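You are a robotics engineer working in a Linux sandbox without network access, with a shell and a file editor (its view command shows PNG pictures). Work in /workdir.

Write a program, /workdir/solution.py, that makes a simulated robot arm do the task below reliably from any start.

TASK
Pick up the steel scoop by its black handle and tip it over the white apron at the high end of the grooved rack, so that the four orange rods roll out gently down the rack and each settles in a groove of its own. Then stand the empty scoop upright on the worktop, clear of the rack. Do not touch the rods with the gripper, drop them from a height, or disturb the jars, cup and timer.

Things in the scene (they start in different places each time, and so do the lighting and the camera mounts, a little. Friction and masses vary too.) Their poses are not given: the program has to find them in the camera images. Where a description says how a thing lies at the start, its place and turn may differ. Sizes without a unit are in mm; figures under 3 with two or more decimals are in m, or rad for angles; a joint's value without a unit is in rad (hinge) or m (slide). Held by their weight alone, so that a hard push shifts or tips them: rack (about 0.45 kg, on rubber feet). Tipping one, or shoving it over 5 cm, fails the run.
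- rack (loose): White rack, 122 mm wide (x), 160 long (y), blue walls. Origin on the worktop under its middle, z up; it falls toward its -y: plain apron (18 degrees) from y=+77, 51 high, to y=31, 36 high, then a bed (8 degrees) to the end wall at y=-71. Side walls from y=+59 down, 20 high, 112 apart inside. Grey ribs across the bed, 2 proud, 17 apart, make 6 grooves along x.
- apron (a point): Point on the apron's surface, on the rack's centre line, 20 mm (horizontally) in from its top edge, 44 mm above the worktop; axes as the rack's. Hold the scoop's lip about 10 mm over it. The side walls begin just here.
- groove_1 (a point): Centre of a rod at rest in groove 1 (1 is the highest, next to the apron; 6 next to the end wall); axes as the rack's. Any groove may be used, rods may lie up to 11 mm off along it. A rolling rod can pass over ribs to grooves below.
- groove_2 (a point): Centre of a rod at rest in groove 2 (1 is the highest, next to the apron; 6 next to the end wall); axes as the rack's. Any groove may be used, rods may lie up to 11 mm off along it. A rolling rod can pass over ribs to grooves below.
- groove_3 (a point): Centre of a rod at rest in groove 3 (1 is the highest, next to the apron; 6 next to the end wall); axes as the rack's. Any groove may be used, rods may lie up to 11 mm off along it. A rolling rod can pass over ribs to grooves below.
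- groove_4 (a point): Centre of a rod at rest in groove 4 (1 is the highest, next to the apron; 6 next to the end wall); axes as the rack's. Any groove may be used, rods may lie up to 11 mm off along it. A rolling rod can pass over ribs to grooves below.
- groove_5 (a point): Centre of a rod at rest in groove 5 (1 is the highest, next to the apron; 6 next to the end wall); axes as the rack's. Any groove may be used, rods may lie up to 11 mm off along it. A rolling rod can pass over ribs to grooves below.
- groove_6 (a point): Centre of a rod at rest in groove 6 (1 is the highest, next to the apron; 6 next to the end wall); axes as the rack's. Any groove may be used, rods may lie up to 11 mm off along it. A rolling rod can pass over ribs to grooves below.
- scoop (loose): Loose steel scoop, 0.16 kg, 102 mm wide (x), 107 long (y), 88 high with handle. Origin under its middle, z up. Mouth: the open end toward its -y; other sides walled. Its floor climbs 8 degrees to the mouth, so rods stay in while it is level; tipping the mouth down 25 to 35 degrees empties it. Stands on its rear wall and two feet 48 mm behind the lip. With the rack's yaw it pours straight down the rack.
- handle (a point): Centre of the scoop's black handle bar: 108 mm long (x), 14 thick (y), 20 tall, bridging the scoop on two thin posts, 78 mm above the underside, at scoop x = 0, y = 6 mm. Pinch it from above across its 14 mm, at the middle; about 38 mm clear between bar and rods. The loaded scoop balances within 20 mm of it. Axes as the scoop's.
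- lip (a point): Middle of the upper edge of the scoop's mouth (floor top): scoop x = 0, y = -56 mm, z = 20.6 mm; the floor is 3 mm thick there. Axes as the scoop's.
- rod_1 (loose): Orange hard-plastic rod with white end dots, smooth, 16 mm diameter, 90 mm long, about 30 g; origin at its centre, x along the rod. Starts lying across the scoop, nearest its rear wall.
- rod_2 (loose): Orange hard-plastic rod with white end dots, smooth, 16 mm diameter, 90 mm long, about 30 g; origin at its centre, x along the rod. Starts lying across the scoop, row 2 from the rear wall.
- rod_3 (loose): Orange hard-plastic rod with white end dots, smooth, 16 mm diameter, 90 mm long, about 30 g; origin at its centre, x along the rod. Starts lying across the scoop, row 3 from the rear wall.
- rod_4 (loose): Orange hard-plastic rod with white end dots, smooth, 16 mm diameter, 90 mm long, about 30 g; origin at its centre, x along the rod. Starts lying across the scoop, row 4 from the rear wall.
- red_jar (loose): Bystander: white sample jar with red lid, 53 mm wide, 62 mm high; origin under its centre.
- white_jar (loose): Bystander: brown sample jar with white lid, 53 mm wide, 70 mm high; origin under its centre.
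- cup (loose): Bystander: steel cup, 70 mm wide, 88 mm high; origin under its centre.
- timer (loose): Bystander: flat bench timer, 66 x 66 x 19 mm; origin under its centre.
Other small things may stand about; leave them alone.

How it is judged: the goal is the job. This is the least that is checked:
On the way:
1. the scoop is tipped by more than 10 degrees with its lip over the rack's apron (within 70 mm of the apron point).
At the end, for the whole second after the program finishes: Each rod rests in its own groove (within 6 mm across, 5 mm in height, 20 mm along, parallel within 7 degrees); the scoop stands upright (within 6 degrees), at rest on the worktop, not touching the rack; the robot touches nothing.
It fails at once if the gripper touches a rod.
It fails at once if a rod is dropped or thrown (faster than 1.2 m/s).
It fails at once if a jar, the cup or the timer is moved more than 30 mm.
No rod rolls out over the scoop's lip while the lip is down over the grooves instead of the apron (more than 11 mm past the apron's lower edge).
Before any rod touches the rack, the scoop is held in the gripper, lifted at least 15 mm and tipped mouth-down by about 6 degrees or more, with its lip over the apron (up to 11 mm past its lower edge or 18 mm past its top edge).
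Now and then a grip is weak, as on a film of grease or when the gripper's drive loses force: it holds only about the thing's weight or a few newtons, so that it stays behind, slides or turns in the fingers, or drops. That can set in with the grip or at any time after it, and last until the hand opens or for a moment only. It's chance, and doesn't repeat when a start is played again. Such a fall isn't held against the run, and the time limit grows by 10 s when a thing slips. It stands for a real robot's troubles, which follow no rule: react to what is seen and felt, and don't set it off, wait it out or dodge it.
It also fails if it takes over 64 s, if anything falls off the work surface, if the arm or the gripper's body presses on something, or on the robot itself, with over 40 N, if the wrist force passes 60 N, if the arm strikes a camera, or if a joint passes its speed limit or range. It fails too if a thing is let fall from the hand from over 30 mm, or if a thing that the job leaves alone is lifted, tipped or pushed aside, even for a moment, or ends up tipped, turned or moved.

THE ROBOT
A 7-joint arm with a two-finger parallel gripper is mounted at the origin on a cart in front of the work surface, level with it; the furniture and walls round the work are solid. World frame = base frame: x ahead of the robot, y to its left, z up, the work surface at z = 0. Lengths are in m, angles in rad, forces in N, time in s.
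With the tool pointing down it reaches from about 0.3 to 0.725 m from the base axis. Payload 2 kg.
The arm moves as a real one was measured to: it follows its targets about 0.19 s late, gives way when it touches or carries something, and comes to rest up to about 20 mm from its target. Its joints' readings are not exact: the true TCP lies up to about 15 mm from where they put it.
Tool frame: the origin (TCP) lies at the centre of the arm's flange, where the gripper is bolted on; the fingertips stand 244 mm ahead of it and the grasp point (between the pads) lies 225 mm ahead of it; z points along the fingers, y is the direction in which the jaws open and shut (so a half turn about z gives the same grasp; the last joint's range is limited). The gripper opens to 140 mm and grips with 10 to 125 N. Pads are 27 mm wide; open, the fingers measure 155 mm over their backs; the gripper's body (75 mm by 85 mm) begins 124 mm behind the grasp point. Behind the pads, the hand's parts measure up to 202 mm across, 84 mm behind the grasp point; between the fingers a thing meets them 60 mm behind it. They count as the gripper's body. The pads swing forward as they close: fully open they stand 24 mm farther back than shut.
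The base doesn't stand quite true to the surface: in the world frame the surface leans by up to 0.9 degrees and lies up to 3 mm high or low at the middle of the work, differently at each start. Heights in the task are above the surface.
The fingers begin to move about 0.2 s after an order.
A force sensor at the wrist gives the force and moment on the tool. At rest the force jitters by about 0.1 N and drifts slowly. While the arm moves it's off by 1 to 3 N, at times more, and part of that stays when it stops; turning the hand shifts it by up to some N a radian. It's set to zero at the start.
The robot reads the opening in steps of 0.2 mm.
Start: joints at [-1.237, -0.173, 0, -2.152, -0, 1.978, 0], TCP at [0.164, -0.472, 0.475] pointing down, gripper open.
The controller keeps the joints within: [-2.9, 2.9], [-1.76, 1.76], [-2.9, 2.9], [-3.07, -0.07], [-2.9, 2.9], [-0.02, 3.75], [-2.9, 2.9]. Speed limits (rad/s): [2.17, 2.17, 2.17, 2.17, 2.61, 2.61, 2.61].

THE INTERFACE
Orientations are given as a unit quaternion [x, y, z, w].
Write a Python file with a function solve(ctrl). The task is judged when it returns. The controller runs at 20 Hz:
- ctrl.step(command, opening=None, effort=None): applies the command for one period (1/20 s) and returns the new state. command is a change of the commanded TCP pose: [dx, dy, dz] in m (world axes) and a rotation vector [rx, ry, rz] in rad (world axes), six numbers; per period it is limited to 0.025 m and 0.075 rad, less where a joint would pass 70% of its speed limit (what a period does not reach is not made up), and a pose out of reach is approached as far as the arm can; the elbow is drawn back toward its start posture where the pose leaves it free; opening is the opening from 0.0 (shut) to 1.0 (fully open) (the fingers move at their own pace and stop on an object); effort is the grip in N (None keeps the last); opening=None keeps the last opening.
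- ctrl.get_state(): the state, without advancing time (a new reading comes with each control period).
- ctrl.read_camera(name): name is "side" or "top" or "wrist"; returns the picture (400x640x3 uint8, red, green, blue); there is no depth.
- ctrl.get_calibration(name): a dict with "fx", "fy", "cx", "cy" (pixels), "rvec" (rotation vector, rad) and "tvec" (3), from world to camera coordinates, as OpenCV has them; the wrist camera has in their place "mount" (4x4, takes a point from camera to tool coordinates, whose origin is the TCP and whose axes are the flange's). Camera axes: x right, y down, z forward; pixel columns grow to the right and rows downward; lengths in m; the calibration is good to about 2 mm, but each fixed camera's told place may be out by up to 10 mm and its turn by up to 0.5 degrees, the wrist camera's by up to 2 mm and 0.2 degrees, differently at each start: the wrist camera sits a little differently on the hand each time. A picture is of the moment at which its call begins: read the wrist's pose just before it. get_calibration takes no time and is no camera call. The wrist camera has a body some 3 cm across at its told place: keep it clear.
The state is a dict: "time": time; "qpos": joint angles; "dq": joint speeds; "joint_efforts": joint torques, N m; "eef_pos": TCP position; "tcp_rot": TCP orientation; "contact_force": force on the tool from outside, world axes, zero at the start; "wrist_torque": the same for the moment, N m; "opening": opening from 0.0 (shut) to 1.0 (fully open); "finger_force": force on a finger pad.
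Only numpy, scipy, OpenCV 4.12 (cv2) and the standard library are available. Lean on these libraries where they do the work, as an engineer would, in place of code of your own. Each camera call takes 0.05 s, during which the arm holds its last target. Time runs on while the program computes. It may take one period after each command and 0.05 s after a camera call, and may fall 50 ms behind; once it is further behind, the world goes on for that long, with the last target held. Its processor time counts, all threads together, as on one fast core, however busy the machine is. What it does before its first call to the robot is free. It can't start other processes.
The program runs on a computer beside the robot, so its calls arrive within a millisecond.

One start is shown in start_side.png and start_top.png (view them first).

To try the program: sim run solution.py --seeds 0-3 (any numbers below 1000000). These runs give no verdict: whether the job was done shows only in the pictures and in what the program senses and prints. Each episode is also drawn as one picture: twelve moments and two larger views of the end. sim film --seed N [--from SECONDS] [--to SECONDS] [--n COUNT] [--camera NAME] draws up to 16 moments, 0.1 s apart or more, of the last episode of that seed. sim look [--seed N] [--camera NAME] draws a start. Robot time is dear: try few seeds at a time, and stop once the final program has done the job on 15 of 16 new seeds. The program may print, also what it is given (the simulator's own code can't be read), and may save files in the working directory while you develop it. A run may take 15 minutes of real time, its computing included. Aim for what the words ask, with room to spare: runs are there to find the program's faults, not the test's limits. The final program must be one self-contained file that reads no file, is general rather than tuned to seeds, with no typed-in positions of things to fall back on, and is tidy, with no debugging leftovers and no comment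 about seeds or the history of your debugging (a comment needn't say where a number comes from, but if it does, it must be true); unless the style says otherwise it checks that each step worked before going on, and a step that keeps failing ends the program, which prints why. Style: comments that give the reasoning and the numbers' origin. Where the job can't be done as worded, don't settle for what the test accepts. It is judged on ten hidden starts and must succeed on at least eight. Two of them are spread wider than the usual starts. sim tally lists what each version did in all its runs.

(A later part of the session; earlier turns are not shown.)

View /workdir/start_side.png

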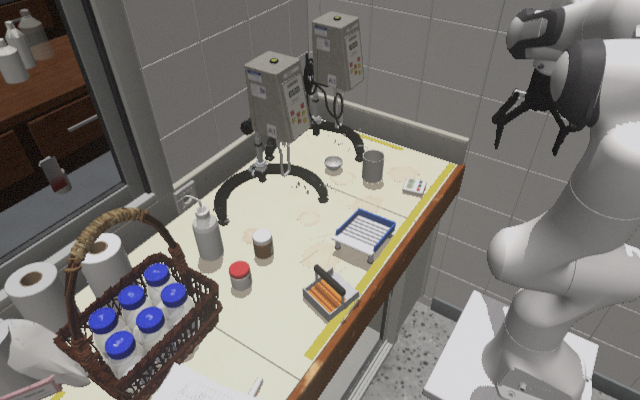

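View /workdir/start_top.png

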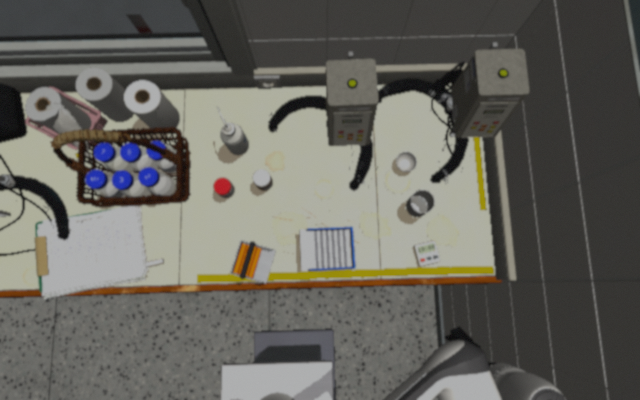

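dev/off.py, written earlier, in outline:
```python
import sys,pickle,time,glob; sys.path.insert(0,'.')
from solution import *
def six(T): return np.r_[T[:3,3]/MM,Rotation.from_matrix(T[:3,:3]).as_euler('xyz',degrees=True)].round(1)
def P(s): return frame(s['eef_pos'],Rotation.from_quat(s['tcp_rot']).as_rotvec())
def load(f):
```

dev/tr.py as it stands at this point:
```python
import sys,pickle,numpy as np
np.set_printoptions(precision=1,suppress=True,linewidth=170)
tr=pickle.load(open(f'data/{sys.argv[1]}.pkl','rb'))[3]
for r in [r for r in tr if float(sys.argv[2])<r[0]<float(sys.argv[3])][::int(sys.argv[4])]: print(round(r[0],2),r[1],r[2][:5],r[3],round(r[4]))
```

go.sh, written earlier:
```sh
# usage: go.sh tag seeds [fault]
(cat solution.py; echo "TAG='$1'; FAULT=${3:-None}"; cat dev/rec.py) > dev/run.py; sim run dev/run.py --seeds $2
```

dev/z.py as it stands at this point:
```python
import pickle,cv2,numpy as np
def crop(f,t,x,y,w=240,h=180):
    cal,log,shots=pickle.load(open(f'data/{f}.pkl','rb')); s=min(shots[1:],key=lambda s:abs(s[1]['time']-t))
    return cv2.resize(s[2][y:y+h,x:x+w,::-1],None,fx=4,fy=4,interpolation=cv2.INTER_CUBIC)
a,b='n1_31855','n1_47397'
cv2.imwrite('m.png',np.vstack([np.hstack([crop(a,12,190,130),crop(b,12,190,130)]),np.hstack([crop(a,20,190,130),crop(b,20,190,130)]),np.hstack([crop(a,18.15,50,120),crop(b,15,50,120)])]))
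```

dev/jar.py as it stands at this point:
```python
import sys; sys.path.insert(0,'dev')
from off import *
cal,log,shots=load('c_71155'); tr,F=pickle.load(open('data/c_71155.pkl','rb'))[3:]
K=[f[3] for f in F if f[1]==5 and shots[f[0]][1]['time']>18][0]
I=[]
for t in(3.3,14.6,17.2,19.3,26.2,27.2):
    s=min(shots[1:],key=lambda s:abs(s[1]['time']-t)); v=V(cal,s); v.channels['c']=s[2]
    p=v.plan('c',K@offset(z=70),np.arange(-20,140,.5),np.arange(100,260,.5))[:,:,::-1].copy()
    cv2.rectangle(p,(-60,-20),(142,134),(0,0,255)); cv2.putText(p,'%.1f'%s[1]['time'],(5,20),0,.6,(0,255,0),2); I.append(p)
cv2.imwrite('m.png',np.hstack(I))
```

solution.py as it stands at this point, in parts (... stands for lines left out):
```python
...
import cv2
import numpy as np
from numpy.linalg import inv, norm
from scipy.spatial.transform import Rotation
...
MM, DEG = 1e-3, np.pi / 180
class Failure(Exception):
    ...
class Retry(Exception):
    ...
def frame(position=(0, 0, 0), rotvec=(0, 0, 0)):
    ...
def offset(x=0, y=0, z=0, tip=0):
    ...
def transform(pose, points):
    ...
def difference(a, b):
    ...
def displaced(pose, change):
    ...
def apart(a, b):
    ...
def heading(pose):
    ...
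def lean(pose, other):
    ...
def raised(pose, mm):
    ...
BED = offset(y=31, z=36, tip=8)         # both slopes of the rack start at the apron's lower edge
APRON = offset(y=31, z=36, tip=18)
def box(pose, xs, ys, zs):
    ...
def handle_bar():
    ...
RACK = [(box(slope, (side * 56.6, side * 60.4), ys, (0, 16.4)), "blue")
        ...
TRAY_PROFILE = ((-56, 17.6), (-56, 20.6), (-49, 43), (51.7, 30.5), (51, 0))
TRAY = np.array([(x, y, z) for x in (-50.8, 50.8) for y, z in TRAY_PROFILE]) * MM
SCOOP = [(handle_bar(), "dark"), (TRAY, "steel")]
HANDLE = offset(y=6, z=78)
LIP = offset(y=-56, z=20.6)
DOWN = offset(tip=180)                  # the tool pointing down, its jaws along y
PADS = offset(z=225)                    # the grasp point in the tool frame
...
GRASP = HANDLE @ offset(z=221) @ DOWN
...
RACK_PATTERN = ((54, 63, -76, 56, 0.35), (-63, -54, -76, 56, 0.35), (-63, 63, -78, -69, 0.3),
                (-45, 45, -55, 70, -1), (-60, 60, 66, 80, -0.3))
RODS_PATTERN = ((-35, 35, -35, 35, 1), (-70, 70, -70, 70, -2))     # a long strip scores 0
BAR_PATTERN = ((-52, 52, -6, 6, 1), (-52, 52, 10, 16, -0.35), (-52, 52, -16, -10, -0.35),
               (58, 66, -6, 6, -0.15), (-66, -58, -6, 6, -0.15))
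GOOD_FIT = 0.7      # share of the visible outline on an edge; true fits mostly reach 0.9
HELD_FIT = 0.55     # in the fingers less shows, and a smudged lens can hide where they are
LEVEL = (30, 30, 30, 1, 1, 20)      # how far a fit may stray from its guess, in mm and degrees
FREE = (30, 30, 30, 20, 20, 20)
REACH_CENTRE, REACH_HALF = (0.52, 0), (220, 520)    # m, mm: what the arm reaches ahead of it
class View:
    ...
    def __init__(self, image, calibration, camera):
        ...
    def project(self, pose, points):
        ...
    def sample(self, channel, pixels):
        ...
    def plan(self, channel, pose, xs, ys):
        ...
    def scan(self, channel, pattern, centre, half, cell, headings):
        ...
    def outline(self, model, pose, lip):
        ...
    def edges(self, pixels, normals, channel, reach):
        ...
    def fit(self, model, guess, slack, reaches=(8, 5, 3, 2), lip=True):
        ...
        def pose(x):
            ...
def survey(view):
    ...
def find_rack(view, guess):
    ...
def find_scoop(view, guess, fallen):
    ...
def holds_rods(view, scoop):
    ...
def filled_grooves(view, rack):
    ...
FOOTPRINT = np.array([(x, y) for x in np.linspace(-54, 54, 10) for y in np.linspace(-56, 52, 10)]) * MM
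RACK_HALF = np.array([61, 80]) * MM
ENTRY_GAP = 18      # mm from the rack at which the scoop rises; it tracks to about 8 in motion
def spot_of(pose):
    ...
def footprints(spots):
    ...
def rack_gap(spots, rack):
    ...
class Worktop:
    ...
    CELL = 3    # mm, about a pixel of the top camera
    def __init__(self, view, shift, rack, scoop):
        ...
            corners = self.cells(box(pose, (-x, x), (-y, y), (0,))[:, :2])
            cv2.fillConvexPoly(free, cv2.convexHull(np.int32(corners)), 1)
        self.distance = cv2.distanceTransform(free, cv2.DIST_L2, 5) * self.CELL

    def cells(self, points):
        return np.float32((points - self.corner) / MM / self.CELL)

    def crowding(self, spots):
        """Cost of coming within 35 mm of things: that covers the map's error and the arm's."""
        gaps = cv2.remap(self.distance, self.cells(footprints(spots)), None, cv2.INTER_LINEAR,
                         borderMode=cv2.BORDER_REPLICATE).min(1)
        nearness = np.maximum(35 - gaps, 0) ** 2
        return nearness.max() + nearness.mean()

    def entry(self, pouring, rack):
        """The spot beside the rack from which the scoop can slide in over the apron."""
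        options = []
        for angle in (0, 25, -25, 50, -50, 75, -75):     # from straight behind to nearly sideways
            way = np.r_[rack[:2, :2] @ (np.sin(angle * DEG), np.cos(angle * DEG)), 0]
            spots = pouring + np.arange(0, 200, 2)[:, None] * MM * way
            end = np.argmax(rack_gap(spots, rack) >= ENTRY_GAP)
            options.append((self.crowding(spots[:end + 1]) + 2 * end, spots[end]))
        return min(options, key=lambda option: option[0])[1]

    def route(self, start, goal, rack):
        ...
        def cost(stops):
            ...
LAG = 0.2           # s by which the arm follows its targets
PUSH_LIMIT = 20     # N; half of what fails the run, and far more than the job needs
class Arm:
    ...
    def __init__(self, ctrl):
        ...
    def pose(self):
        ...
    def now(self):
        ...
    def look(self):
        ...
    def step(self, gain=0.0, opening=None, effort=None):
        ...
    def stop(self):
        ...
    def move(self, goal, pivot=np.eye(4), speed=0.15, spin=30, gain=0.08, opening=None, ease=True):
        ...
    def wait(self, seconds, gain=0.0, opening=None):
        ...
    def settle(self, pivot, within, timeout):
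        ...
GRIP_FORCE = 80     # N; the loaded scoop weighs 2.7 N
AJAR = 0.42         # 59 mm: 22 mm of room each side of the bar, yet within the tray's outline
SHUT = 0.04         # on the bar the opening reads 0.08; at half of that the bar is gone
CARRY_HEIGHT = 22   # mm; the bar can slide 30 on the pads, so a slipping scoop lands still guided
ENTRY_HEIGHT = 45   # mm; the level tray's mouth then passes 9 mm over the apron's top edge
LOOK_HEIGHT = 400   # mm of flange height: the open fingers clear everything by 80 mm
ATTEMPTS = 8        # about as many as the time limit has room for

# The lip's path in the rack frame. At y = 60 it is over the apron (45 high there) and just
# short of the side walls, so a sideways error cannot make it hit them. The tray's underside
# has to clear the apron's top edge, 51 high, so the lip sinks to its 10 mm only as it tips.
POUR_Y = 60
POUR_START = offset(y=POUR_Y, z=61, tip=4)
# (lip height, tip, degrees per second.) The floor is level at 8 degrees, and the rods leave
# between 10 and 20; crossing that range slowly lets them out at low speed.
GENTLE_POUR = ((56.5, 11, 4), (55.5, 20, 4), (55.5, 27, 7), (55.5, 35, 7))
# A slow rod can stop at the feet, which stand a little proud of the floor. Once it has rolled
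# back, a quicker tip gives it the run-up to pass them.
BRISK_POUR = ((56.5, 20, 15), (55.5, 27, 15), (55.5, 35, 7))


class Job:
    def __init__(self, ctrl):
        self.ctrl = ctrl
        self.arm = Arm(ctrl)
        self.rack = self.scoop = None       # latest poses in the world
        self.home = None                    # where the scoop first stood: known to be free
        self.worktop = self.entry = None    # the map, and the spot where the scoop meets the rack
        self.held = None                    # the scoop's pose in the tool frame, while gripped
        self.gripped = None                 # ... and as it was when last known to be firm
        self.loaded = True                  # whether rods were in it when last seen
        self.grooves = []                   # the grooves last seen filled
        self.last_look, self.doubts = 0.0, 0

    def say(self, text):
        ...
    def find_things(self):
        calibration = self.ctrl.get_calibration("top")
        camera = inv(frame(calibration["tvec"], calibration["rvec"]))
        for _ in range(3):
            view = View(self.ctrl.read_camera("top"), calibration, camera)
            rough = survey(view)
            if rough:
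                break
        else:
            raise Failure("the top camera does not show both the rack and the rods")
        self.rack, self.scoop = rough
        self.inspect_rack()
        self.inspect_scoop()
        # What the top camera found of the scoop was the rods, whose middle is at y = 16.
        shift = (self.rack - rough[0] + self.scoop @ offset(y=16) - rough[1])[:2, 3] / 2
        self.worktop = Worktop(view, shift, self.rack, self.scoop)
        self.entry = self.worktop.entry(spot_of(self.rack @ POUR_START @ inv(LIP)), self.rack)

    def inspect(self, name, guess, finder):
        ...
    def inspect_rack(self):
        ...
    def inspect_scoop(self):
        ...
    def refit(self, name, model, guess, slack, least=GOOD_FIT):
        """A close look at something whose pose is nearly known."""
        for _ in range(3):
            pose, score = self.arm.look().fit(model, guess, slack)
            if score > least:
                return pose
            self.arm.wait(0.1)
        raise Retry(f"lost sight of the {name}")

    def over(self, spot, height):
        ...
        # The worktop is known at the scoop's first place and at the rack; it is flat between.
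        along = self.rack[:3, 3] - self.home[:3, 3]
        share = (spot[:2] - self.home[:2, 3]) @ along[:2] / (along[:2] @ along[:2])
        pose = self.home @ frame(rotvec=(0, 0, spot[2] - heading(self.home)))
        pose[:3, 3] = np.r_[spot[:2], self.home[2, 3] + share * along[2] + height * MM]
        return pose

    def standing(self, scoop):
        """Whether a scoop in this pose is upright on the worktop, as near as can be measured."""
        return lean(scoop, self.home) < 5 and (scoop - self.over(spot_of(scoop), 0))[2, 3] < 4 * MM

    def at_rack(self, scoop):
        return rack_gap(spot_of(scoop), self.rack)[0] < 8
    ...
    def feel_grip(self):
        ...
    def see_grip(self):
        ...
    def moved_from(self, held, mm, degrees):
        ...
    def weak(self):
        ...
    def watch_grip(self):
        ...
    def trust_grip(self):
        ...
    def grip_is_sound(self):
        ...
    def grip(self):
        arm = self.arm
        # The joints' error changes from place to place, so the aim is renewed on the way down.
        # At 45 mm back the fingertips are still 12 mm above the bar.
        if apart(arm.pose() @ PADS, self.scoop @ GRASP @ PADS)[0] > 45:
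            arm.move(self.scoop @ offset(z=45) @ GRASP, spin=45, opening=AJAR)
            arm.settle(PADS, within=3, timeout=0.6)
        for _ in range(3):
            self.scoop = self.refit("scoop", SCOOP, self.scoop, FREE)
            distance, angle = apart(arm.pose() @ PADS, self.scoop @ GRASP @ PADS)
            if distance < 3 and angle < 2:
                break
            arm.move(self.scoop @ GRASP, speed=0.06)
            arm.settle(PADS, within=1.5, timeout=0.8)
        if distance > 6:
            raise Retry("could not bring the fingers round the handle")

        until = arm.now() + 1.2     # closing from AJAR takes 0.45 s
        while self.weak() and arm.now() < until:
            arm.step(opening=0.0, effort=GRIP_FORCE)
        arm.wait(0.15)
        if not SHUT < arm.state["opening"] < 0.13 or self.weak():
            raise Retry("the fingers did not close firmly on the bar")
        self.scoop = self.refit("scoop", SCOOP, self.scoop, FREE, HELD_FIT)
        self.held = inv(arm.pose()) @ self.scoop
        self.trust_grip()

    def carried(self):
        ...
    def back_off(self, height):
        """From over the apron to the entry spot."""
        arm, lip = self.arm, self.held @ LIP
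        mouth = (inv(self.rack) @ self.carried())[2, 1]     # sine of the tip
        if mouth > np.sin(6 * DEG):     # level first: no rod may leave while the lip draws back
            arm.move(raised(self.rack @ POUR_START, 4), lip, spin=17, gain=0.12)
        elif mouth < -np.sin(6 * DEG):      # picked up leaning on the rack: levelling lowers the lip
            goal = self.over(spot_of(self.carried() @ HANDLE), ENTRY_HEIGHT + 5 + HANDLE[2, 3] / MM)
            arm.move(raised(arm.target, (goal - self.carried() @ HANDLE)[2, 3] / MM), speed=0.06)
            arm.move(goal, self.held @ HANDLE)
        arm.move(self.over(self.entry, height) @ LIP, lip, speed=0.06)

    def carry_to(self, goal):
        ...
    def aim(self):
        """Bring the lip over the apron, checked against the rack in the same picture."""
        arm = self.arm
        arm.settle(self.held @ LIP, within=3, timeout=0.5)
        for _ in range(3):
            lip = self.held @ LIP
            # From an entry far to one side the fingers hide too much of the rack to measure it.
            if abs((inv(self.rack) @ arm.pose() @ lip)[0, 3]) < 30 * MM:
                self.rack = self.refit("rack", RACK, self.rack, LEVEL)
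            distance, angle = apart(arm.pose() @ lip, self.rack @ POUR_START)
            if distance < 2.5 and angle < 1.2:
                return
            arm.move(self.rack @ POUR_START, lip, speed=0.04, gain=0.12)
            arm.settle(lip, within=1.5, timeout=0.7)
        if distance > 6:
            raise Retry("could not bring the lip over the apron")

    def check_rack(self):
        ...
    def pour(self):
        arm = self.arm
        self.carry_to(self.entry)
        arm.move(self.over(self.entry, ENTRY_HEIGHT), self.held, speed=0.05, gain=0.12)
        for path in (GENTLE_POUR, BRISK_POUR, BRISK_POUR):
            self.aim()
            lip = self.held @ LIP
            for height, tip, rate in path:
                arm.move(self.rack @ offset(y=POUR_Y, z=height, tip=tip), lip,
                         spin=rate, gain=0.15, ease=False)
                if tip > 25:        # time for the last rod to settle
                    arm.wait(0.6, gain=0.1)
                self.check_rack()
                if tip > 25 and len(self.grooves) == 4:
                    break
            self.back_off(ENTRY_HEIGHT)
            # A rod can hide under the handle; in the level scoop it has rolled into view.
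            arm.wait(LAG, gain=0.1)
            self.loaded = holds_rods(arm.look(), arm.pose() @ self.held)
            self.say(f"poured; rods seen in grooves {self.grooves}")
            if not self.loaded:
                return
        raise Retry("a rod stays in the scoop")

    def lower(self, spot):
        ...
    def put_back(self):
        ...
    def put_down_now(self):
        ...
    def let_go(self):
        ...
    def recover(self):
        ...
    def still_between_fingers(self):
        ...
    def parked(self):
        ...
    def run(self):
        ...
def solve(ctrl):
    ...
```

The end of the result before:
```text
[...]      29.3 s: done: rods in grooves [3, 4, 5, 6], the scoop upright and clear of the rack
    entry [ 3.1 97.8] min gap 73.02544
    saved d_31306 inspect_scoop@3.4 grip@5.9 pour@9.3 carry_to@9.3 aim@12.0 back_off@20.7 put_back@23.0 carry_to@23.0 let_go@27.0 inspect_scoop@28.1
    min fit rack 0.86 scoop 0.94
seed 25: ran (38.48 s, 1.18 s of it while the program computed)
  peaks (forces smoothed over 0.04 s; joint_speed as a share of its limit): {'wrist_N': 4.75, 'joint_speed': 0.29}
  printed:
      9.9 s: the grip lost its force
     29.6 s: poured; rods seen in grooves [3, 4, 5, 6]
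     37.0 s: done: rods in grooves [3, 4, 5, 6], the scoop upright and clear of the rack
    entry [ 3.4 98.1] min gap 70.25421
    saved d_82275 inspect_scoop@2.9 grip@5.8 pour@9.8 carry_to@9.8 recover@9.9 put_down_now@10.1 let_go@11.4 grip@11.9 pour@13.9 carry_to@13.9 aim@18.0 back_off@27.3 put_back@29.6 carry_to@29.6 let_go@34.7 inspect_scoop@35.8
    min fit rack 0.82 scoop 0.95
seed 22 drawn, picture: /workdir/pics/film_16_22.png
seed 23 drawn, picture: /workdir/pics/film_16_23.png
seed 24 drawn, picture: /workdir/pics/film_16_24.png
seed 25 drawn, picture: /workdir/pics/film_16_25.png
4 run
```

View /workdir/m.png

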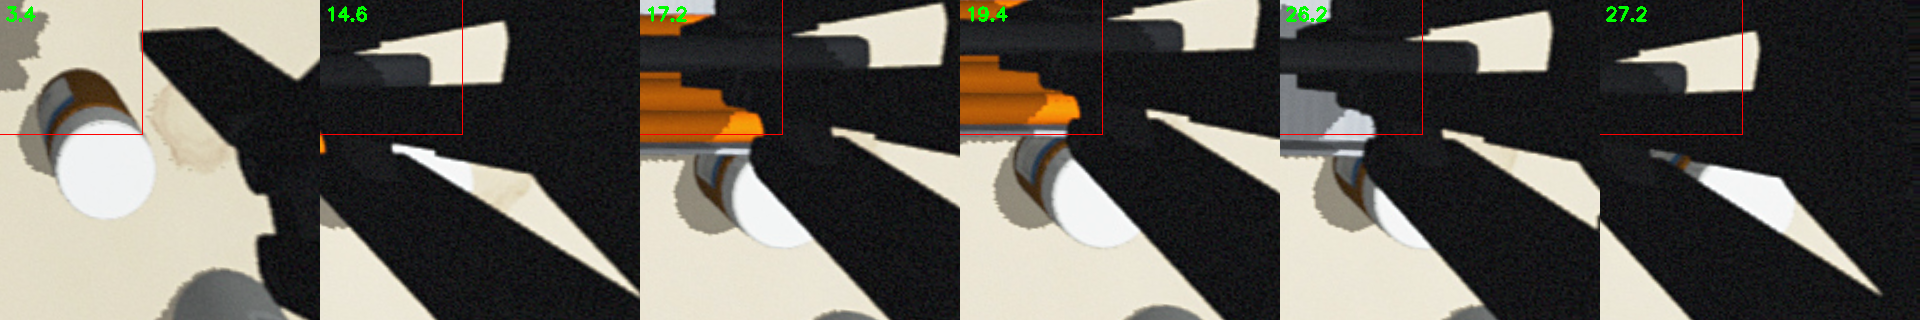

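```bash
cd /workdir; python3 - <<'E'
s=open('solution.py').read()
def rep(a,b):
    global s
    assert s.count(a)==1,(s.count(a),a)
    s=s.replace(a,b)
def between(a,b,new):
    global s
    i=s.index(a); j=s.index(b,i); s=s[:i]+new+s[j:]
between("    def crowding","        return nearness.max()",'''    def gap(self, spots):
        """Distance in mm from the scoop at each spot to the nearest thing."""
        return cv2.remap(self.distance, self.cells(footprints(spots)), None, cv2.INTER_LINEAR,
                         borderMode=cv2.BORDER_REPLICATE).min(1)

    def crowding(self, spots):
        """Cost of coming within 35 mm of things: that covers the map's error and the arm's."""
        nearness = np.maximum(35 - self.gap(spots), 0) ** 2
''')
rep("(0, 25, -25, 50, -50, 75, -75):     # from straight behind to nearly sideways","(0, 25, -25, 50, -50, 75, -75, 90, -90):     # from straight behind to sideways")
between("# The lip's path in the rack frame.","# (lip height, tip,",'''# The lip's path in the rack frame. At y = 60 it is over the apron (45 high there) and just
# short of the side walls, so a sideways error cannot make it hit them. Where a jar stands in
# the way behind, it goes further in, up to y = 44, where the feet near the apron's top edge.
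POUR_YS = (60, 56, 52, 48, 44)
OVER_WALLS = 8      # mm more height that takes the mouth over the side walls, 64 high
# The tray's underside has to clear the apron's top edge, 51 high, so the lip starts high and
# sinks to its 10 mm as it tips.
POUR_START = (61, 4)
''')
rep('''        self.held = None                    # the scoop's pose''','''        self.pour_y, self.extra_height = POUR_YS[0], 0
        self.held = None                    # the scoop's pose''')
rep('''        self.entry = self.worktop.entry(spot_of(self.rack @ POUR_START @ inv(LIP)), self.rack)
''','''        for self.pour_y in POUR_YS:
            pouring = spot_of(self.lip_at(*POUR_START) @ inv(LIP))
            if self.worktop.gap(pouring)[0] > 15:
                break
            self.extra_height = OVER_WALLS
        self.entry = self.worktop.entry(pouring, self.rack)
''')
rep('''    def standing(self''','''    def lip_at(self, height, tip):
        return self.rack @ offset(y=self.pour_y, z=height, tip=tip)

    def standing(self''')
rep("arm.move(raised(self.rack @ POUR_START, 4), lip, spin=17, gain=0.12)","arm.move(raised(self.lip_at(*POUR_START), 4 + self.extra_height), lip, spin=17, gain=0.12)")
rep('''        if mouth > np.sin(6 * DEG):     # level first: no rod may leave while the lip draws back
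''','''        if mouth > np.sin(2 * DEG):     # level first: no rod may leave while the lip draws back
''')
rep("arm.move(self.over(self.entry, height) @ LIP, lip, speed=0.06)","arm.move(self.over(self.entry, height + self.extra_height) @ LIP, lip, speed=0.06)")
between("        for _ in range(3):\n            lip = self.held @ LIP","        if distance > 6:\n            raise Retry(\"could not bring the lip",'''        for _ in range(4 if self.extra_height else 3):
            lip = self.held @ LIP
            # From an entry far to one side the fingers hide too much of the rack to measure it.
            if abs((inv(self.rack) @ arm.pose() @ lip)[0, 3]) < 30 * MM:
                self.rack = self.refit("rack", RACK, self.rack, LEVEL)
            goal = self.lip_at(*POUR_START)
            distance, angle = apart(arm.pose() @ lip, goal)
            if distance < 2.5 and angle < 1.2:
                return
            if self.extra_height and norm((goal - arm.pose() @ lip)[:2, 3]) > 8 * MM:
                goal = raised(goal, 4 + self.extra_height)      # between the walls only from above
            arm.move(goal, lip, speed=0.04, gain=0.12)
            arm.settle(lip, within=1.5, timeout=0.7)
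        distance, _ = apart(arm.pose() @ lip, self.lip_at(*POUR_START))
''')
rep("arm.move(self.over(self.entry, ENTRY_HEIGHT), self.held,","arm.move(self.over(self.entry, ENTRY_HEIGHT + self.extra_height), self.held,")
rep('''                arm.move(self.rack @ offset(y=POUR_Y, z=height, tip=tip), lip,
                         spin=rate, gain=0.15, ease=False)''','''                arm.move(self.lip_at(height, tip), lip, spin=rate, gain=0.15, ease=False)''')
open('solution.py','w').write(s)
E
cat > dev/f.py <<'E'
import sys; sys.path.insert(0,'dev')
from off import *
f,a,b=sys.argv[1],float(sys.argv[2]),float(sys.argv[3])
cal,log,shots=load(f); tr,F=pickle.load(open(f'data/{f}.pkl','rb'))[3:]
for k,n,sc,T in F:
    t=shots[k][1]['time']
    if a<t<b: print(round(t,2),n,round(sc,2),six(T),six(inv(T@GRASP@PADS)@P(shots[k][1])@PADS) if n==2 else '')
E
python3 dev/f.py d_90493 3 11.4;python3 dev/f.py d_82275 3 14; python3 dev/f.py d_58207 31 35; bash dev/go.sh e 21;  python3 dev/tr.py e_71155 11 32 5; sed -i "s/c_71155/e_71155/g; s/>18\]/>17]/; s/(3.3,14.6,17.2,19.3,26.2,27.2)/(3.3,16,18,20,27,29)/" dev/jar.py; python3 dev/jar.py
```

View /workdir/m.png

```text
5.17 1 1.0 [585.9 134.6   7.4   0.   -0.  -21.3] 
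5.17 2 0.98 [587.2 133.4   7.4  -0.5  -0.8 -21.3] [ 20.7 -16.5 -89.7   1.5   0.3 -22. ]
6.83 2 1.0 [587.5 132.6   7.   -0.5  -1.9 -21.1] [  3.4  -0.3 -43.6  -0.1  -1.    0.7]
8.82 2 1.0 [586.9 134.2   7.8  -0.2  -2.  -21.1] [ 3.  -0.9  1.   0.   0.3  0.6]
10.18 2 0.99 [586.9 134.3   7.9  -0.2  -1.9 -21. ] [ 3.3 -0.8  2.1 -0.1  0.4 -0.1]
5.38 1 1.0 [475.4 210.7   4.1  -0.    0.    1.4] 
5.38 2 0.99 [475.6 209.6   4.9  -0.8  -0.2   1.3] [  5.1  -9.5 -93.8   1.5  -0.4   0.5]
7.4 2 1.0 [475.2 211.4   6.   -0.6  -0.6   1.4] [  4.    0.5 -43.4  -0.2  -0.2   0.1]
9.12 2 0.98 [474.7 212.7   6.   -0.6  -0.6   1.4] [ 0.1  2.   0.2 -0.2  0.4  0.1]
9.72 2 0.99 [474.9 211.2   6.    0.1  -0.6   1.4] [ 2.8 -1.6  0.8 -0.9  0.4 -0. ]
9.82 2 0.99 [475.  209.9   6.4  -0.6  -0.7   1.4] [ 2.9 -1.8  1.  -0.2  0.4  0. ]
9.97 2 1.0 [475.1 209.8   6.3  -0.6  -0.6   1.4] [ 2.8 -1.9  1.2 -0.2  0.4  0. ]
10.07 2 0.99 [475.3 210.1   6.5  -0.8  -0.8   1.4] [ 3.4 -1.9  0.7 -0.   0.3  0. ]
11.82 2 1.0 [475.6 210.8   5.9  -0.5  -0.6   1.6] [ 3.6 -1.8  1.8 -0.6  0.3  0. ]
11.87 2 1.0 [475.6 210.7   6.1  -0.5  -0.8   1.5] [ 3.9 -1.7  1.9 -0.6  0.2  0. ]
13.22 2 1.0 [475.6 210.7   6.   -0.5  -0.5   1.5] [ 0.6 -0.8 -0.7 -0.   0.3  0.3]
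13.82 2 1.0 [475.4 209.5   6.1   0.2  -0.5   1.5] [-1.5 -1.7 -0.9 -0.7  0.2  0. ]
13.92 2 1.0 [475.4 209.5   6.2   0.2  -0.6   1.5] [-1.5 -1.7 -0.7 -0.7  0.2  0. ]
32.21 1 0.0 [684.6 235.    5.    0.    0.    0.1] 
32.21 2 0.24 [689.3 229.9  16.1  -1.3  -2.2  -0.7] [-50.2 101.1 -83.7  -0.2  -0.6   0.7]
32.21 1 0.0 [684.6 221.5   7.2 -10.    0.    0.1] 
32.21 2 0.25 [689.5 226.9  10.3  -4.9  -1.1  -0.3] [-53.9 107.8 -82.6   3.4   0.4   1.2]
32.21 1 0.0 [684.6 208.6  11.8 -20.    0.    0.1] 
32.21 2 0.22 [688.8 224.    3.6  -8.7   0.5  -0.2] [-58.1 115.8 -81.    7.2   1.9   1.6]
32.21 1 0.0 [684.6 196.8  18.5 -30.    0.    0.1] 
32.21 2 0.23 [680.5 189.6  38.1 -33.5   2.8   0.4] [-55.5 121.4  -9.5  32.2   2.6   3.9]
32.21 1 0.0 [684.6 186.2  27.1 -40.    0.    0.1] 
32.21 2 0.22 [685.3 184.9  37.5 -40.    0.1  -0.4] [-53.3 128.9  -0.9  38.5   0.6   1.9]
32.21 1 0.0 [684.5 248.6   5.1  10.    0.    0.1] 
32.21 2 0.26 [684.2 249.1   5.2  11.    2.2  -0. ] [ -58.9   82.1 -110.5  -12.5    4.     0.7]
32.21 1 0.0 [693.  235.2   5.    0.    0.  -14.9] 
32.21 2 0.14 [696.2 239.3   7.5   4.8   2.2 -14.2] [-44.  104.6 -99.8  -6.7   2.7 -13.1]
32.21 1 0.0 [689.5 222.2   7.2 -10.    0.  -14.9] 
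32.21 2 0.15 [694.1 237.3   8.    3.6   2.9 -13.9] [-45.1 105.9 -96.4  -5.6   3.7 -12.8]
32.21 1 0.0 [686.2 209.7  11.8 -20.    0.  -14.9] 
32.21 2 0.12 [692.  211.8  14.3 -14.5  -0.1 -15.6] [-38.  129.5 -59.   12.7   5.  -13.4]
32.21 1 0.0 [683.2 198.2  18.5 -30.    0.  -14.9] 
32.21 2 0.1 [685.1 199.7  11.2 -28.2   5.5 -12.4] [-54.2 143.  -32.1  25.7  11.3  -6.4]
32.21 1 0.0 [680.5 188.1  27.1 -40.    0.  -14.9] 
32.21 2 0.1 [683.1 188.6  20.8 -38.1   4.4 -14. ] [-49.4 145.9  -6.6  35.6  12.5  -6.3]
32.21 1 0.0 [696.5 248.3   5.1  10.    0.  -14.9] 
32.21 2 0.16 [693.8 233.    9.3  -2.7   2.8  -7.5] [-57.1 114.7 -83.    0.9   4.7  -5.9]
32.21 1 0.0 [696.1 235.2   5.    0.    0.   15.1] 
32.21 2 0.26 [684.8 226.9  -3.4  -7.9   8.6   2.2] [-82.  113.8 -79.6   7.1   9.6   5. ]
32.21 1 0.0 [699.6 222.2   7.2 -10.    0.   15.1] 
32.21 2 0.26 [691.4 226.2   1.8  -7.2   3.3   0.7] [-70.2 113.  -82.1   5.9   4.5   2.7]
32.21 1 0.0 [703.  209.8  11.8 -20.    0.   15.1] 
32.21 2 0.27 [694.9 220.7   2.5 -11.9   1.5   0.3] [-67.9 120.5 -75.4  10.5   2.7   2.4]
32.21 1 0.0 [706.  198.3  18.5 -30.    0.   15.1] 
32.21 2 0.19 [707.4 192.   -1.8 -45.    5.2   1. ] [-92.1 161.3  -8.3  43.8   3.    6.6]
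32.21 1 0.0 [708.8 188.1  27.1 -40.   -0.   15.1] 
32.21 2 0.25 [691.3 186.1  28.2 -39.6   6.2   2.4] [-76.8 128.3  -4.2  38.5   3.6   7.9]
32.21 1 0.0 [692.6 248.3   5.1  10.    0.   15.1] 
32.21 2 0.2 [681.1 249.2   1.7  10.6  -3.6  -1.1] [ -36.1   82.9 -118.3  -12.1   -1.9    0.7]
32.21 1 0.34 [681.6 118.6 -15.2   0.    0.   78.6] 
32.21 2 0.18 [681.6 128.2 -16.4   1.2  -7.2  81.4] [  27.2  -48.8 -113.2   -8.8    1.9   82.7]
32.21 1 0.29 [694.6 115.  -11.6 -10.    0.6  78.3] 
32.21 2 0.16 [705.9 121.2  -9.5 -17.1  -5.5  80.9] [  23.4  -12.8 -122.3   -4.5  -16.1   81.9]
32.21 1 0.28 [707.6 111.6  -7.3 -20.    1.1  78.1] 
32.21 2 0.16 [705.8 122.3  -4.5 -18.4  -5.3  80.8] [  21.3  -10.  -118.    -4.2  -17.3   81.7]
32.21 1 0.34 [716.8 110.3   4.7 -30.    1.6  77.9] 
32.21 2 0.14 [716.9 113.9 -12.7 -25.5  -2.9  77.1] [  15.     6.1 -132.1    1.1  -23.9   77.4]
32.21 1 0.3 [729.6 105.8   4.8 -40.    2.2  77.7] 
32.21 2 0.14 [728.8  87.4  18.1 -47.5  17.3  71.2] [ -29.4   46.3 -110.    30.4  -38.7   69.2]
32.21 1 0.37 [668.1 122.2 -15.7  10.   -0.6  78.7] 
32.21 2 0.28 [644.8 142.7   3.7  25.5 -13.9  82.7] [ 35.9 -76.8 -70.9 -18.2  25.5  83.2]
32.21 1 0.32 [597.5 146.   17.   -0.   -0.  -22.3] 
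32.21 2 0.18 [603.2 138.8  11.3  -4.6  -5.  -17.5] [ 41.3   9.8 -85.8   4.3  -1.9 -16.3]
32.21 1 0.33 [591.8 134.8  23.  -10.   -1.  -25.3] 
32.21 2 0.17 [592.4 132.6  30.3 -11.   -2.1 -25.5] [ 38.1  10.6 -70.    9.4   4.2 -23.7]
32.21 1 0.3 [587.4 122.3  26.4 -19.9  -1.8 -24.8] 
32.21 2 0.19 [592.8 124.7  25.1 -16.6  -5.5 -25.7] [ 43.2  18.9 -73.8  16.    3.5 -24.3]
32.21 1 0.32 [583.2 110.8  31.9 -29.9  -2.5 -24.3] 
32.21 2 0.18 [584.6 117.5  43.6 -23.5  -1.2 -24.9] [ 36.5  21.4 -60.6  20.8   9.6 -21.5]
32.21 1 0.29 [579.5 100.5  39.9 -39.9  -2.9 -23.4] 
32.21 2 0.17 [581.4  98.7  42.7 -40.5  -6.4 -23.5] [ 44.6  45.1 -59.8  38.7  10.8 -19.9]
32.21 1 0.28 [601.5 159.2  18.6  10.    0.1 -20.4] 
32.21 2 0.18 [607.6 146.9  11.4   2.5  -6.2 -18.6] [ 42.9  -1.4 -84.7  -2.1  -5.1 -17. ]
32.21 1 0.0 [656.6 227.3   5.    0.    0.   20.1] 
32.21 2 0.12 [644.  230.    0.1  -3.9  -1.7   1.5] [ -9.4 108.1 -93.7   2.3  -0.2   2.9]
32.21 1 0.0 [661.2 214.7   7.2 -10.    0.   20.1] 
32.21 2 0.12 [639.8 204.9  16.5 -15.2  12.3  14.4] [-56.9 104.6 -53.2  16.7   8.8  19.2]
32.21 1 0.18 [657.9 204.9  11.9 -19.8  -2.8  12.3] 
32.21 2 0.16 [639.9 201.2  15.1 -22.7  24.4  11.9] [-84.4 113.  -28.8  27.6  17.8  23.4]
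32.21 1 0.0 [669.7 191.4  18.5 -30.    0.   20.1] 
32.21 2 0.11 [660.6 182.6  30.5 -37.1   4.7  17.2] [-51.9 116.5 -17.5  35.1  -6.2  18.7]
32.21 1 0.0 [673.3 181.5  27.1 -40.    0.   20.1] 
32.21 2 0.09 [670.  180.3  16.4 -48.2   9.4  15.5] [-72.7 135.8  -2.3  47.   -5.5  19.4]
32.21 1 0.0 [651.9 240.1   5.1  10.    0.   20.1] 
32.21 2 0.09 [641.2 243.6   0.9   7.8  -1.6   5.1] [ -13.8   84.9 -111.8   -9.4    0.9    6.5]
32.21 1 0.22 [686.5 120.6  28.1   0.   -0.   41.3] 
32.21 2 0.14 [688.6 121.9  54.3  -7.1  -3.   41.7] [-24.5 -29.2 -52.4   1.6  -5.4  42.9]
32.21 1 0.19 [701.5 106.5  17.1 -10.   -0.8  40.3] 
32.21 2 0.18 [705.3 104.2  26.1 -16.   -1.3  43.2] [-26.3 -25.9 -89.6   9.1 -10.5  43.7]
32.21 1 0.2 [711.   96.6  20.4 -19.9  -1.6  40.7] 
32.21 2 0.15 [705.8 104.3  26.1 -15.9  -2.3  43.6] [-23.5 -26.5 -90.    8.2 -11.2  43.9]
32.21 1 0.22 [716.   90.9  36.3 -29.9  -2.1  41.4] 
32.21 2 0.14 [702.1 104.   67.9 -26.   -1.1  41.8] [-26.9 -12.7 -53.8  17.3 -16.8  40.4]
32.21 1 0.25 [722.3  85.   47.1 -39.9  -2.6  42. ] 
32.21 2 0.13 [708.2  97.7  72.2 -33.3  -2.3  41.5] [-25.4  -5.7 -56.7  22.6 -22.1  37.8]
32.21 1 0.27 [676.9 129.9  28.3  10.    0.9  39.7] 
32.21 2 0.13 [676.6 134.8  25.5  13.5  -1.   41.1] [-28.2 -60.5 -63.2 -12.2   9.9  41.6]
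33.61 1 1.0 [594.3 140.8   2.5   0.    0.   -0.3] 
33.61 2 0.99 [595.5 139.6   2.4  -0.9  -1.   -0.2] [ 67.2 -28.9 -96.4  -0.3   0.5  -0.9]
seed 21: ran (43.76 s, 0.86 s of it while the program computed)
  peaks (forces smoothed over 0.04 s; joint_speed as a share of its limit): {'wrist_N': 3.5, 'joint_speed': 0.32}
  printed:
      9.4 s: the grip lost its force
     12.2 s: the grip lost its force
     35.7 s: poured; rods seen in grooves [3, 4, 5, 6]
     42.2 s: done: rods in grooves [3, 4, 5, 6], the scoop upright and clear of the rack
    entry [-130.6   45.9] min gap 1.78125
    saved e_71155 inspect_scoop@3.4 grip@5.7 pour@9.3 carry_to@9.3 recover@9.4 put_down_now@9.6 let_go@11.0 grip@11.4 pour@12.1 carry_to@12.1 recover@12.2 put_down_now@12.4 let_go@13.8 grip@14.3 pour@16.4 carry_to@16.4 aim@19.5 back_off@31.8 put_back@35.7 carry_to@35.7 let_go@39.9 inspect_scoop@40.9
    min fit rack 0.85 scoop 0.89
seed 21 drawn, picture: /workdir/pics/film_17_21.png
1 run
12.14 [-215.4  221.    20.9    0.2   -0.3   -3.9] [ 0.  0. -0.  0.  0.] [-0.9  0.1  0.3] 79
12.54 [-215.1  220.9   21.6    0.    -0.4   -3.9] [-0.2 -0.  -0.1 -0.1 -0.1] [-0.2  0.2 -1. ] 11
12.79 [-214.2  220.8   23.9   -0.1   -0.3   -4. ] [-0.2 -0.  -0.1 -0.1 -0.1] [-0.6  0.5 -0.6] 10
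13.04 [-213.3  220.7   25.7   -0.2   -0.2   -4. ] [-0.2 -0.  -0.1 -0.1 -0.1] [-0.9  0.4 -0.6] 10
13.29 [-213.3  220.7   25.7   -0.2   -0.2   -4. ] [-0.2 -0.  -0.1 -0.1 -0.1] [-0.9  0.3 -0.4] 11
13.54 [-213.3  220.6   25.7   -0.2   -0.2   -4. ] [-0.2 -0.  -0.1 -0.1 -0.1] [-1.1 -0.   0.9] 11
13.79 [-213.5  219.8   24.8   -0.3   -0.2   -4.1] [-0.2 -0.  -0.1 -0.1 -0.1] [0.9 0.8 1.1] 12
16.64 [-216.1  220.8   20.5    0.6   -0.4   -4.2] [-0.1 -0.   0.1 -0.  -0.1] [-0.1  0.5 -2.5] 79
16.99 [-215.   220.7   28.2    0.7   -0.6   -4.1] [-0.  -0.   0.2 -0.  -0. ] [ 0.3  0.4 -2.6] 79
17.34 [-213.7  215.4   38.2    0.5   -0.5   -3.8] [-0.  -0.   0.1  0.  -0. ] [-0.2  0.3 -3.3] 79
17.64 [-201.8  194.2   40.3    0.    -0.2   -3.2] [-0.1 -0.   0.1 -0.  -0.1] [-0.3  1.6 -2.7] 79
17.99 [-173.9  147.    43.9   -0.2    0.1   -2.2] [ 0.  0.  0. -0. -0.] [ 0.5  0.2 -2.7] 79
18.34 [-154.6   91.9   43.7   -0.2    0.5   -1.2] [0.1 0.  0.1 0.  0.1] [-0.5 -0.6 -2.8] 79
18.64 [-142.4   56.3   43.9   -0.2    0.6   -0.4] [-0.   0.1  0.1 -0.1 -0. ] [-0.6  0.6 -2.2] 79
18.99 [-136.3   39.9   43.6   -0.1    0.7   -0. ] [-0.   0.   0.1 -0.  -0. ] [-0.2  0.  -2.6] 79
19.34 [-134.5   41.7   47.3    0.1    0.3    0.1] [-0.   0.   0.2 -0.   0. ] [-0.2  0.1 -2.6] 79
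19.64 [-133.7   46.4   66.8    0.7   -0.4    0.5] [-0.   0.   0.2 -0.  -0. ] [-0.2 -0.1 -2.2] 79
19.99 [-135.1   46.3   75.6    0.7   -0.3    0.5] [-0.   0.   0.1 -0.  -0. ] [ 0.2  0.3 -2.8] 79
20.34 [-135.6   45.5   76.4    0.6   -0.1    0.5] [-0.   0.   0.2 -0.  -0. ] [-0.3  0.  -3. ] 79
20.64 [-129.6   44.3   77.5    0.5   -0.2    0.1] [0. 0. 0. 0. 0.] [-0.3  0.1 -3. ] 79
20.99 [-114.7   42.3   75.5    0.2   -0.3   -0.6] [-0.1  0.   0.3 -0.  -0.1] [ 0.1  0.5 -3. ] 79
21.34 [-95.2  43.2  73.8   0.9  -0.1  -0.7] [-0.   0.   0.1  0.  -0. ] [-0.6  0.1 -2.8] 79
21.64 [-75.8  43.2  73.5   1.5  -0.1  -0.3] [-0.   0.   0.1  0.  -0.1] [-0.7  0.6 -2.8] 79
21.99 [-53.2  43.6  73.3   2.2   0.1  -0. ] [ 0.   0.1  0.1 -0.1 -0. ] [-0.1  0.7 -3.2] 79
22.34 [-32.2  43.6  72.9   2.8   0.1   0. ] [ 0.   0.1  0.1 -0.1 -0. ] [ 0.1  0.4 -3.1] 79
22.64 [-16.8  43.5  72.9   3.2   0.1   0. ] [-0.   0.1  0.1 -0.1 -0. ] [-0.4  0.4 -2.7] 79
22.99 [-3.9 43.8 72.7  3.6  0.1  0. ] [-0.   0.1  0.1 -0.1 -0. ] [-0.3  0.  -3. ] 79
23.34 [ 2.3 44.  72.4  3.9  0.1  0.1] [-0.   0.1 -0.1 -0.1 -0. ] [-0.1  0.3 -2.7] 79
23.64 [ 2.7 44.7 72.3  4.   0.1  0.1] [-0.   0.1 -0.1 -0.1  0. ] [-0.1  0.4 -2.9] 79
23.99 [ 2.4 45.4 71.9  4.1  0.2  0.1] [ 0.   0.1 -0.3 -0.   0. ] [-0.3  0.6 -2.5] 79
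24.34 [ 2.4 45.8 72.   4.2  0.2  0.1] [-0.   0.1 -0.1 -0.   0. ] [-0.2  0.6 -2.8] 79
24.74 [ 2.4 44.  70.4  4.4  0.4  0.1] [-0.   0.1  0.1 -0.1  0. ] [-0.5  0.  -2.9] 79
25.04 [-5.1 45.6 63.9  4.3  1.1  0.4] [ 0.   0.2 -0.2 -0.  -0. ] [-0.2  0.5 -2.8] 79
25.39 [-3.8 45.6 61.5  4.4  0.8  0.3] [ 0.   0.1 -0.3 -0.  -0. ] [-0.4  0.  -2.8] 79
25.74 [-0.8 45.9 60.4  4.5  0.2  0.3] [ 0.   0.1 -0.3  0.   0. ] [-0.3  0.1 -2.8] 79
26.14 [ 0.6 44.5 60.7  4.3  0.1  0.4] [-0.   0.1 -0.1  0.   0. ] [-0.5  0.5 -2.7] 79
26.44 [ 1.8 40.8 59.8  4.4 -0.1 -0. ] [-0.   0.1 -0.2  0.  -0. ] [-0.3 -0.  -2.8] 79
26.79 [ 1.9 39.5 57.7  5.5  0.  -1. ] [ 0.   0.1 -0.1 -0.   0. ] [ 0.   0.2 -2.7] 79
27.14 [ 2.4 43.2 55.1  7.6  0.2 -0.5] [-0.   0.1 -0.3 -0.2 -0.1] [-0.5  0.3 -2.4] 79
27.44 [ 1.6 43.8 56.   9.1  0.2 -0. ] [-0.   0.1 -0.2 -0.1  0. ] [-0.   0.1 -2.5] 79
27.84 [ 0.1 44.2 57.3 10.6 -0.1  0.1] [-0.1  0.1 -0.  -0.3 -0. ] [-0.3  0.2 -2.7] 79
28.19 [-0.2 45.  56.5 11.7 -0.2  0.1] [-0.1  0.1 -0.2 -0.2 -0. ] [ 0.1  0.3 -3. ] 80
28.54 [ 1.  44.2 56.2 13.  -0.4 -0. ] [-0.   0.1 -0.4 -0.2 -0.2] [-0.5  0.3 -2.6] 81
28.84 [ 1.5 43.6 55.8 14.2 -0.4 -0.1] [-0.1  0.1 -0.3 -0.3 -0.2] [ 0.2  0.2 -2.7] 81
29.19 [ 2.1 43.8 55.7 15.5 -0.5 -0.1] [-0.1  0.1 -0.1 -0.3 -0.2] [-0.2  0.  -2.4] 81
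29.54 [ 3.1 43.6 54.9 16.9 -0.7 -0.2] [-0.1  0.1 -0.6 -0.3 -0.2] [ 0.1  0.3 -2.3] 81
29.84 [ 3.9 43.1 54.6 18.1 -0.8 -0.3] [-0.   0.  -0.5 -0.2 -0.2] [ 0.2  0.6 -2.5] 81
30.24 [ 1.5 44.1 55.3 19.8 -0.7 -0.2] [-0.1  0.  -0.5 -0.1 -0.2] [ 0.   0.6 -2.5] 81
30.59 [-0.3 45.7 56.  21.6 -0.5 -0.2] [-0.1  0.  -0.3 -0.  -0.3] [ 0.1  0.1 -2.4] 80
30.94 [-1.1 43.7 56.7 24.1 -0.4 -0.3] [-0.   0.  -0.7  0.1 -0.3] [ 0.3  0.3 -1.4] 81
31.24 [-2.2 43.1 57.7 26.2 -0.3 -0.2] [-0.   0.  -1.1  0.1 -0.3] [ 0.1  0.8 -1.4] 81
31.59 [-2.7 42.6 58.7 27.2 -0.4 -0.2] [-0.1 -0.  -1.  -0.  -0.4] [-0.3  0.4 -1.4] 81
31.99 [-2.7 46.6 58.6 27.3 -0.5  0. ] [-0.   0.  -1.1 -0.1 -0.3] [-0.4  0.4 -0.9] 81
```

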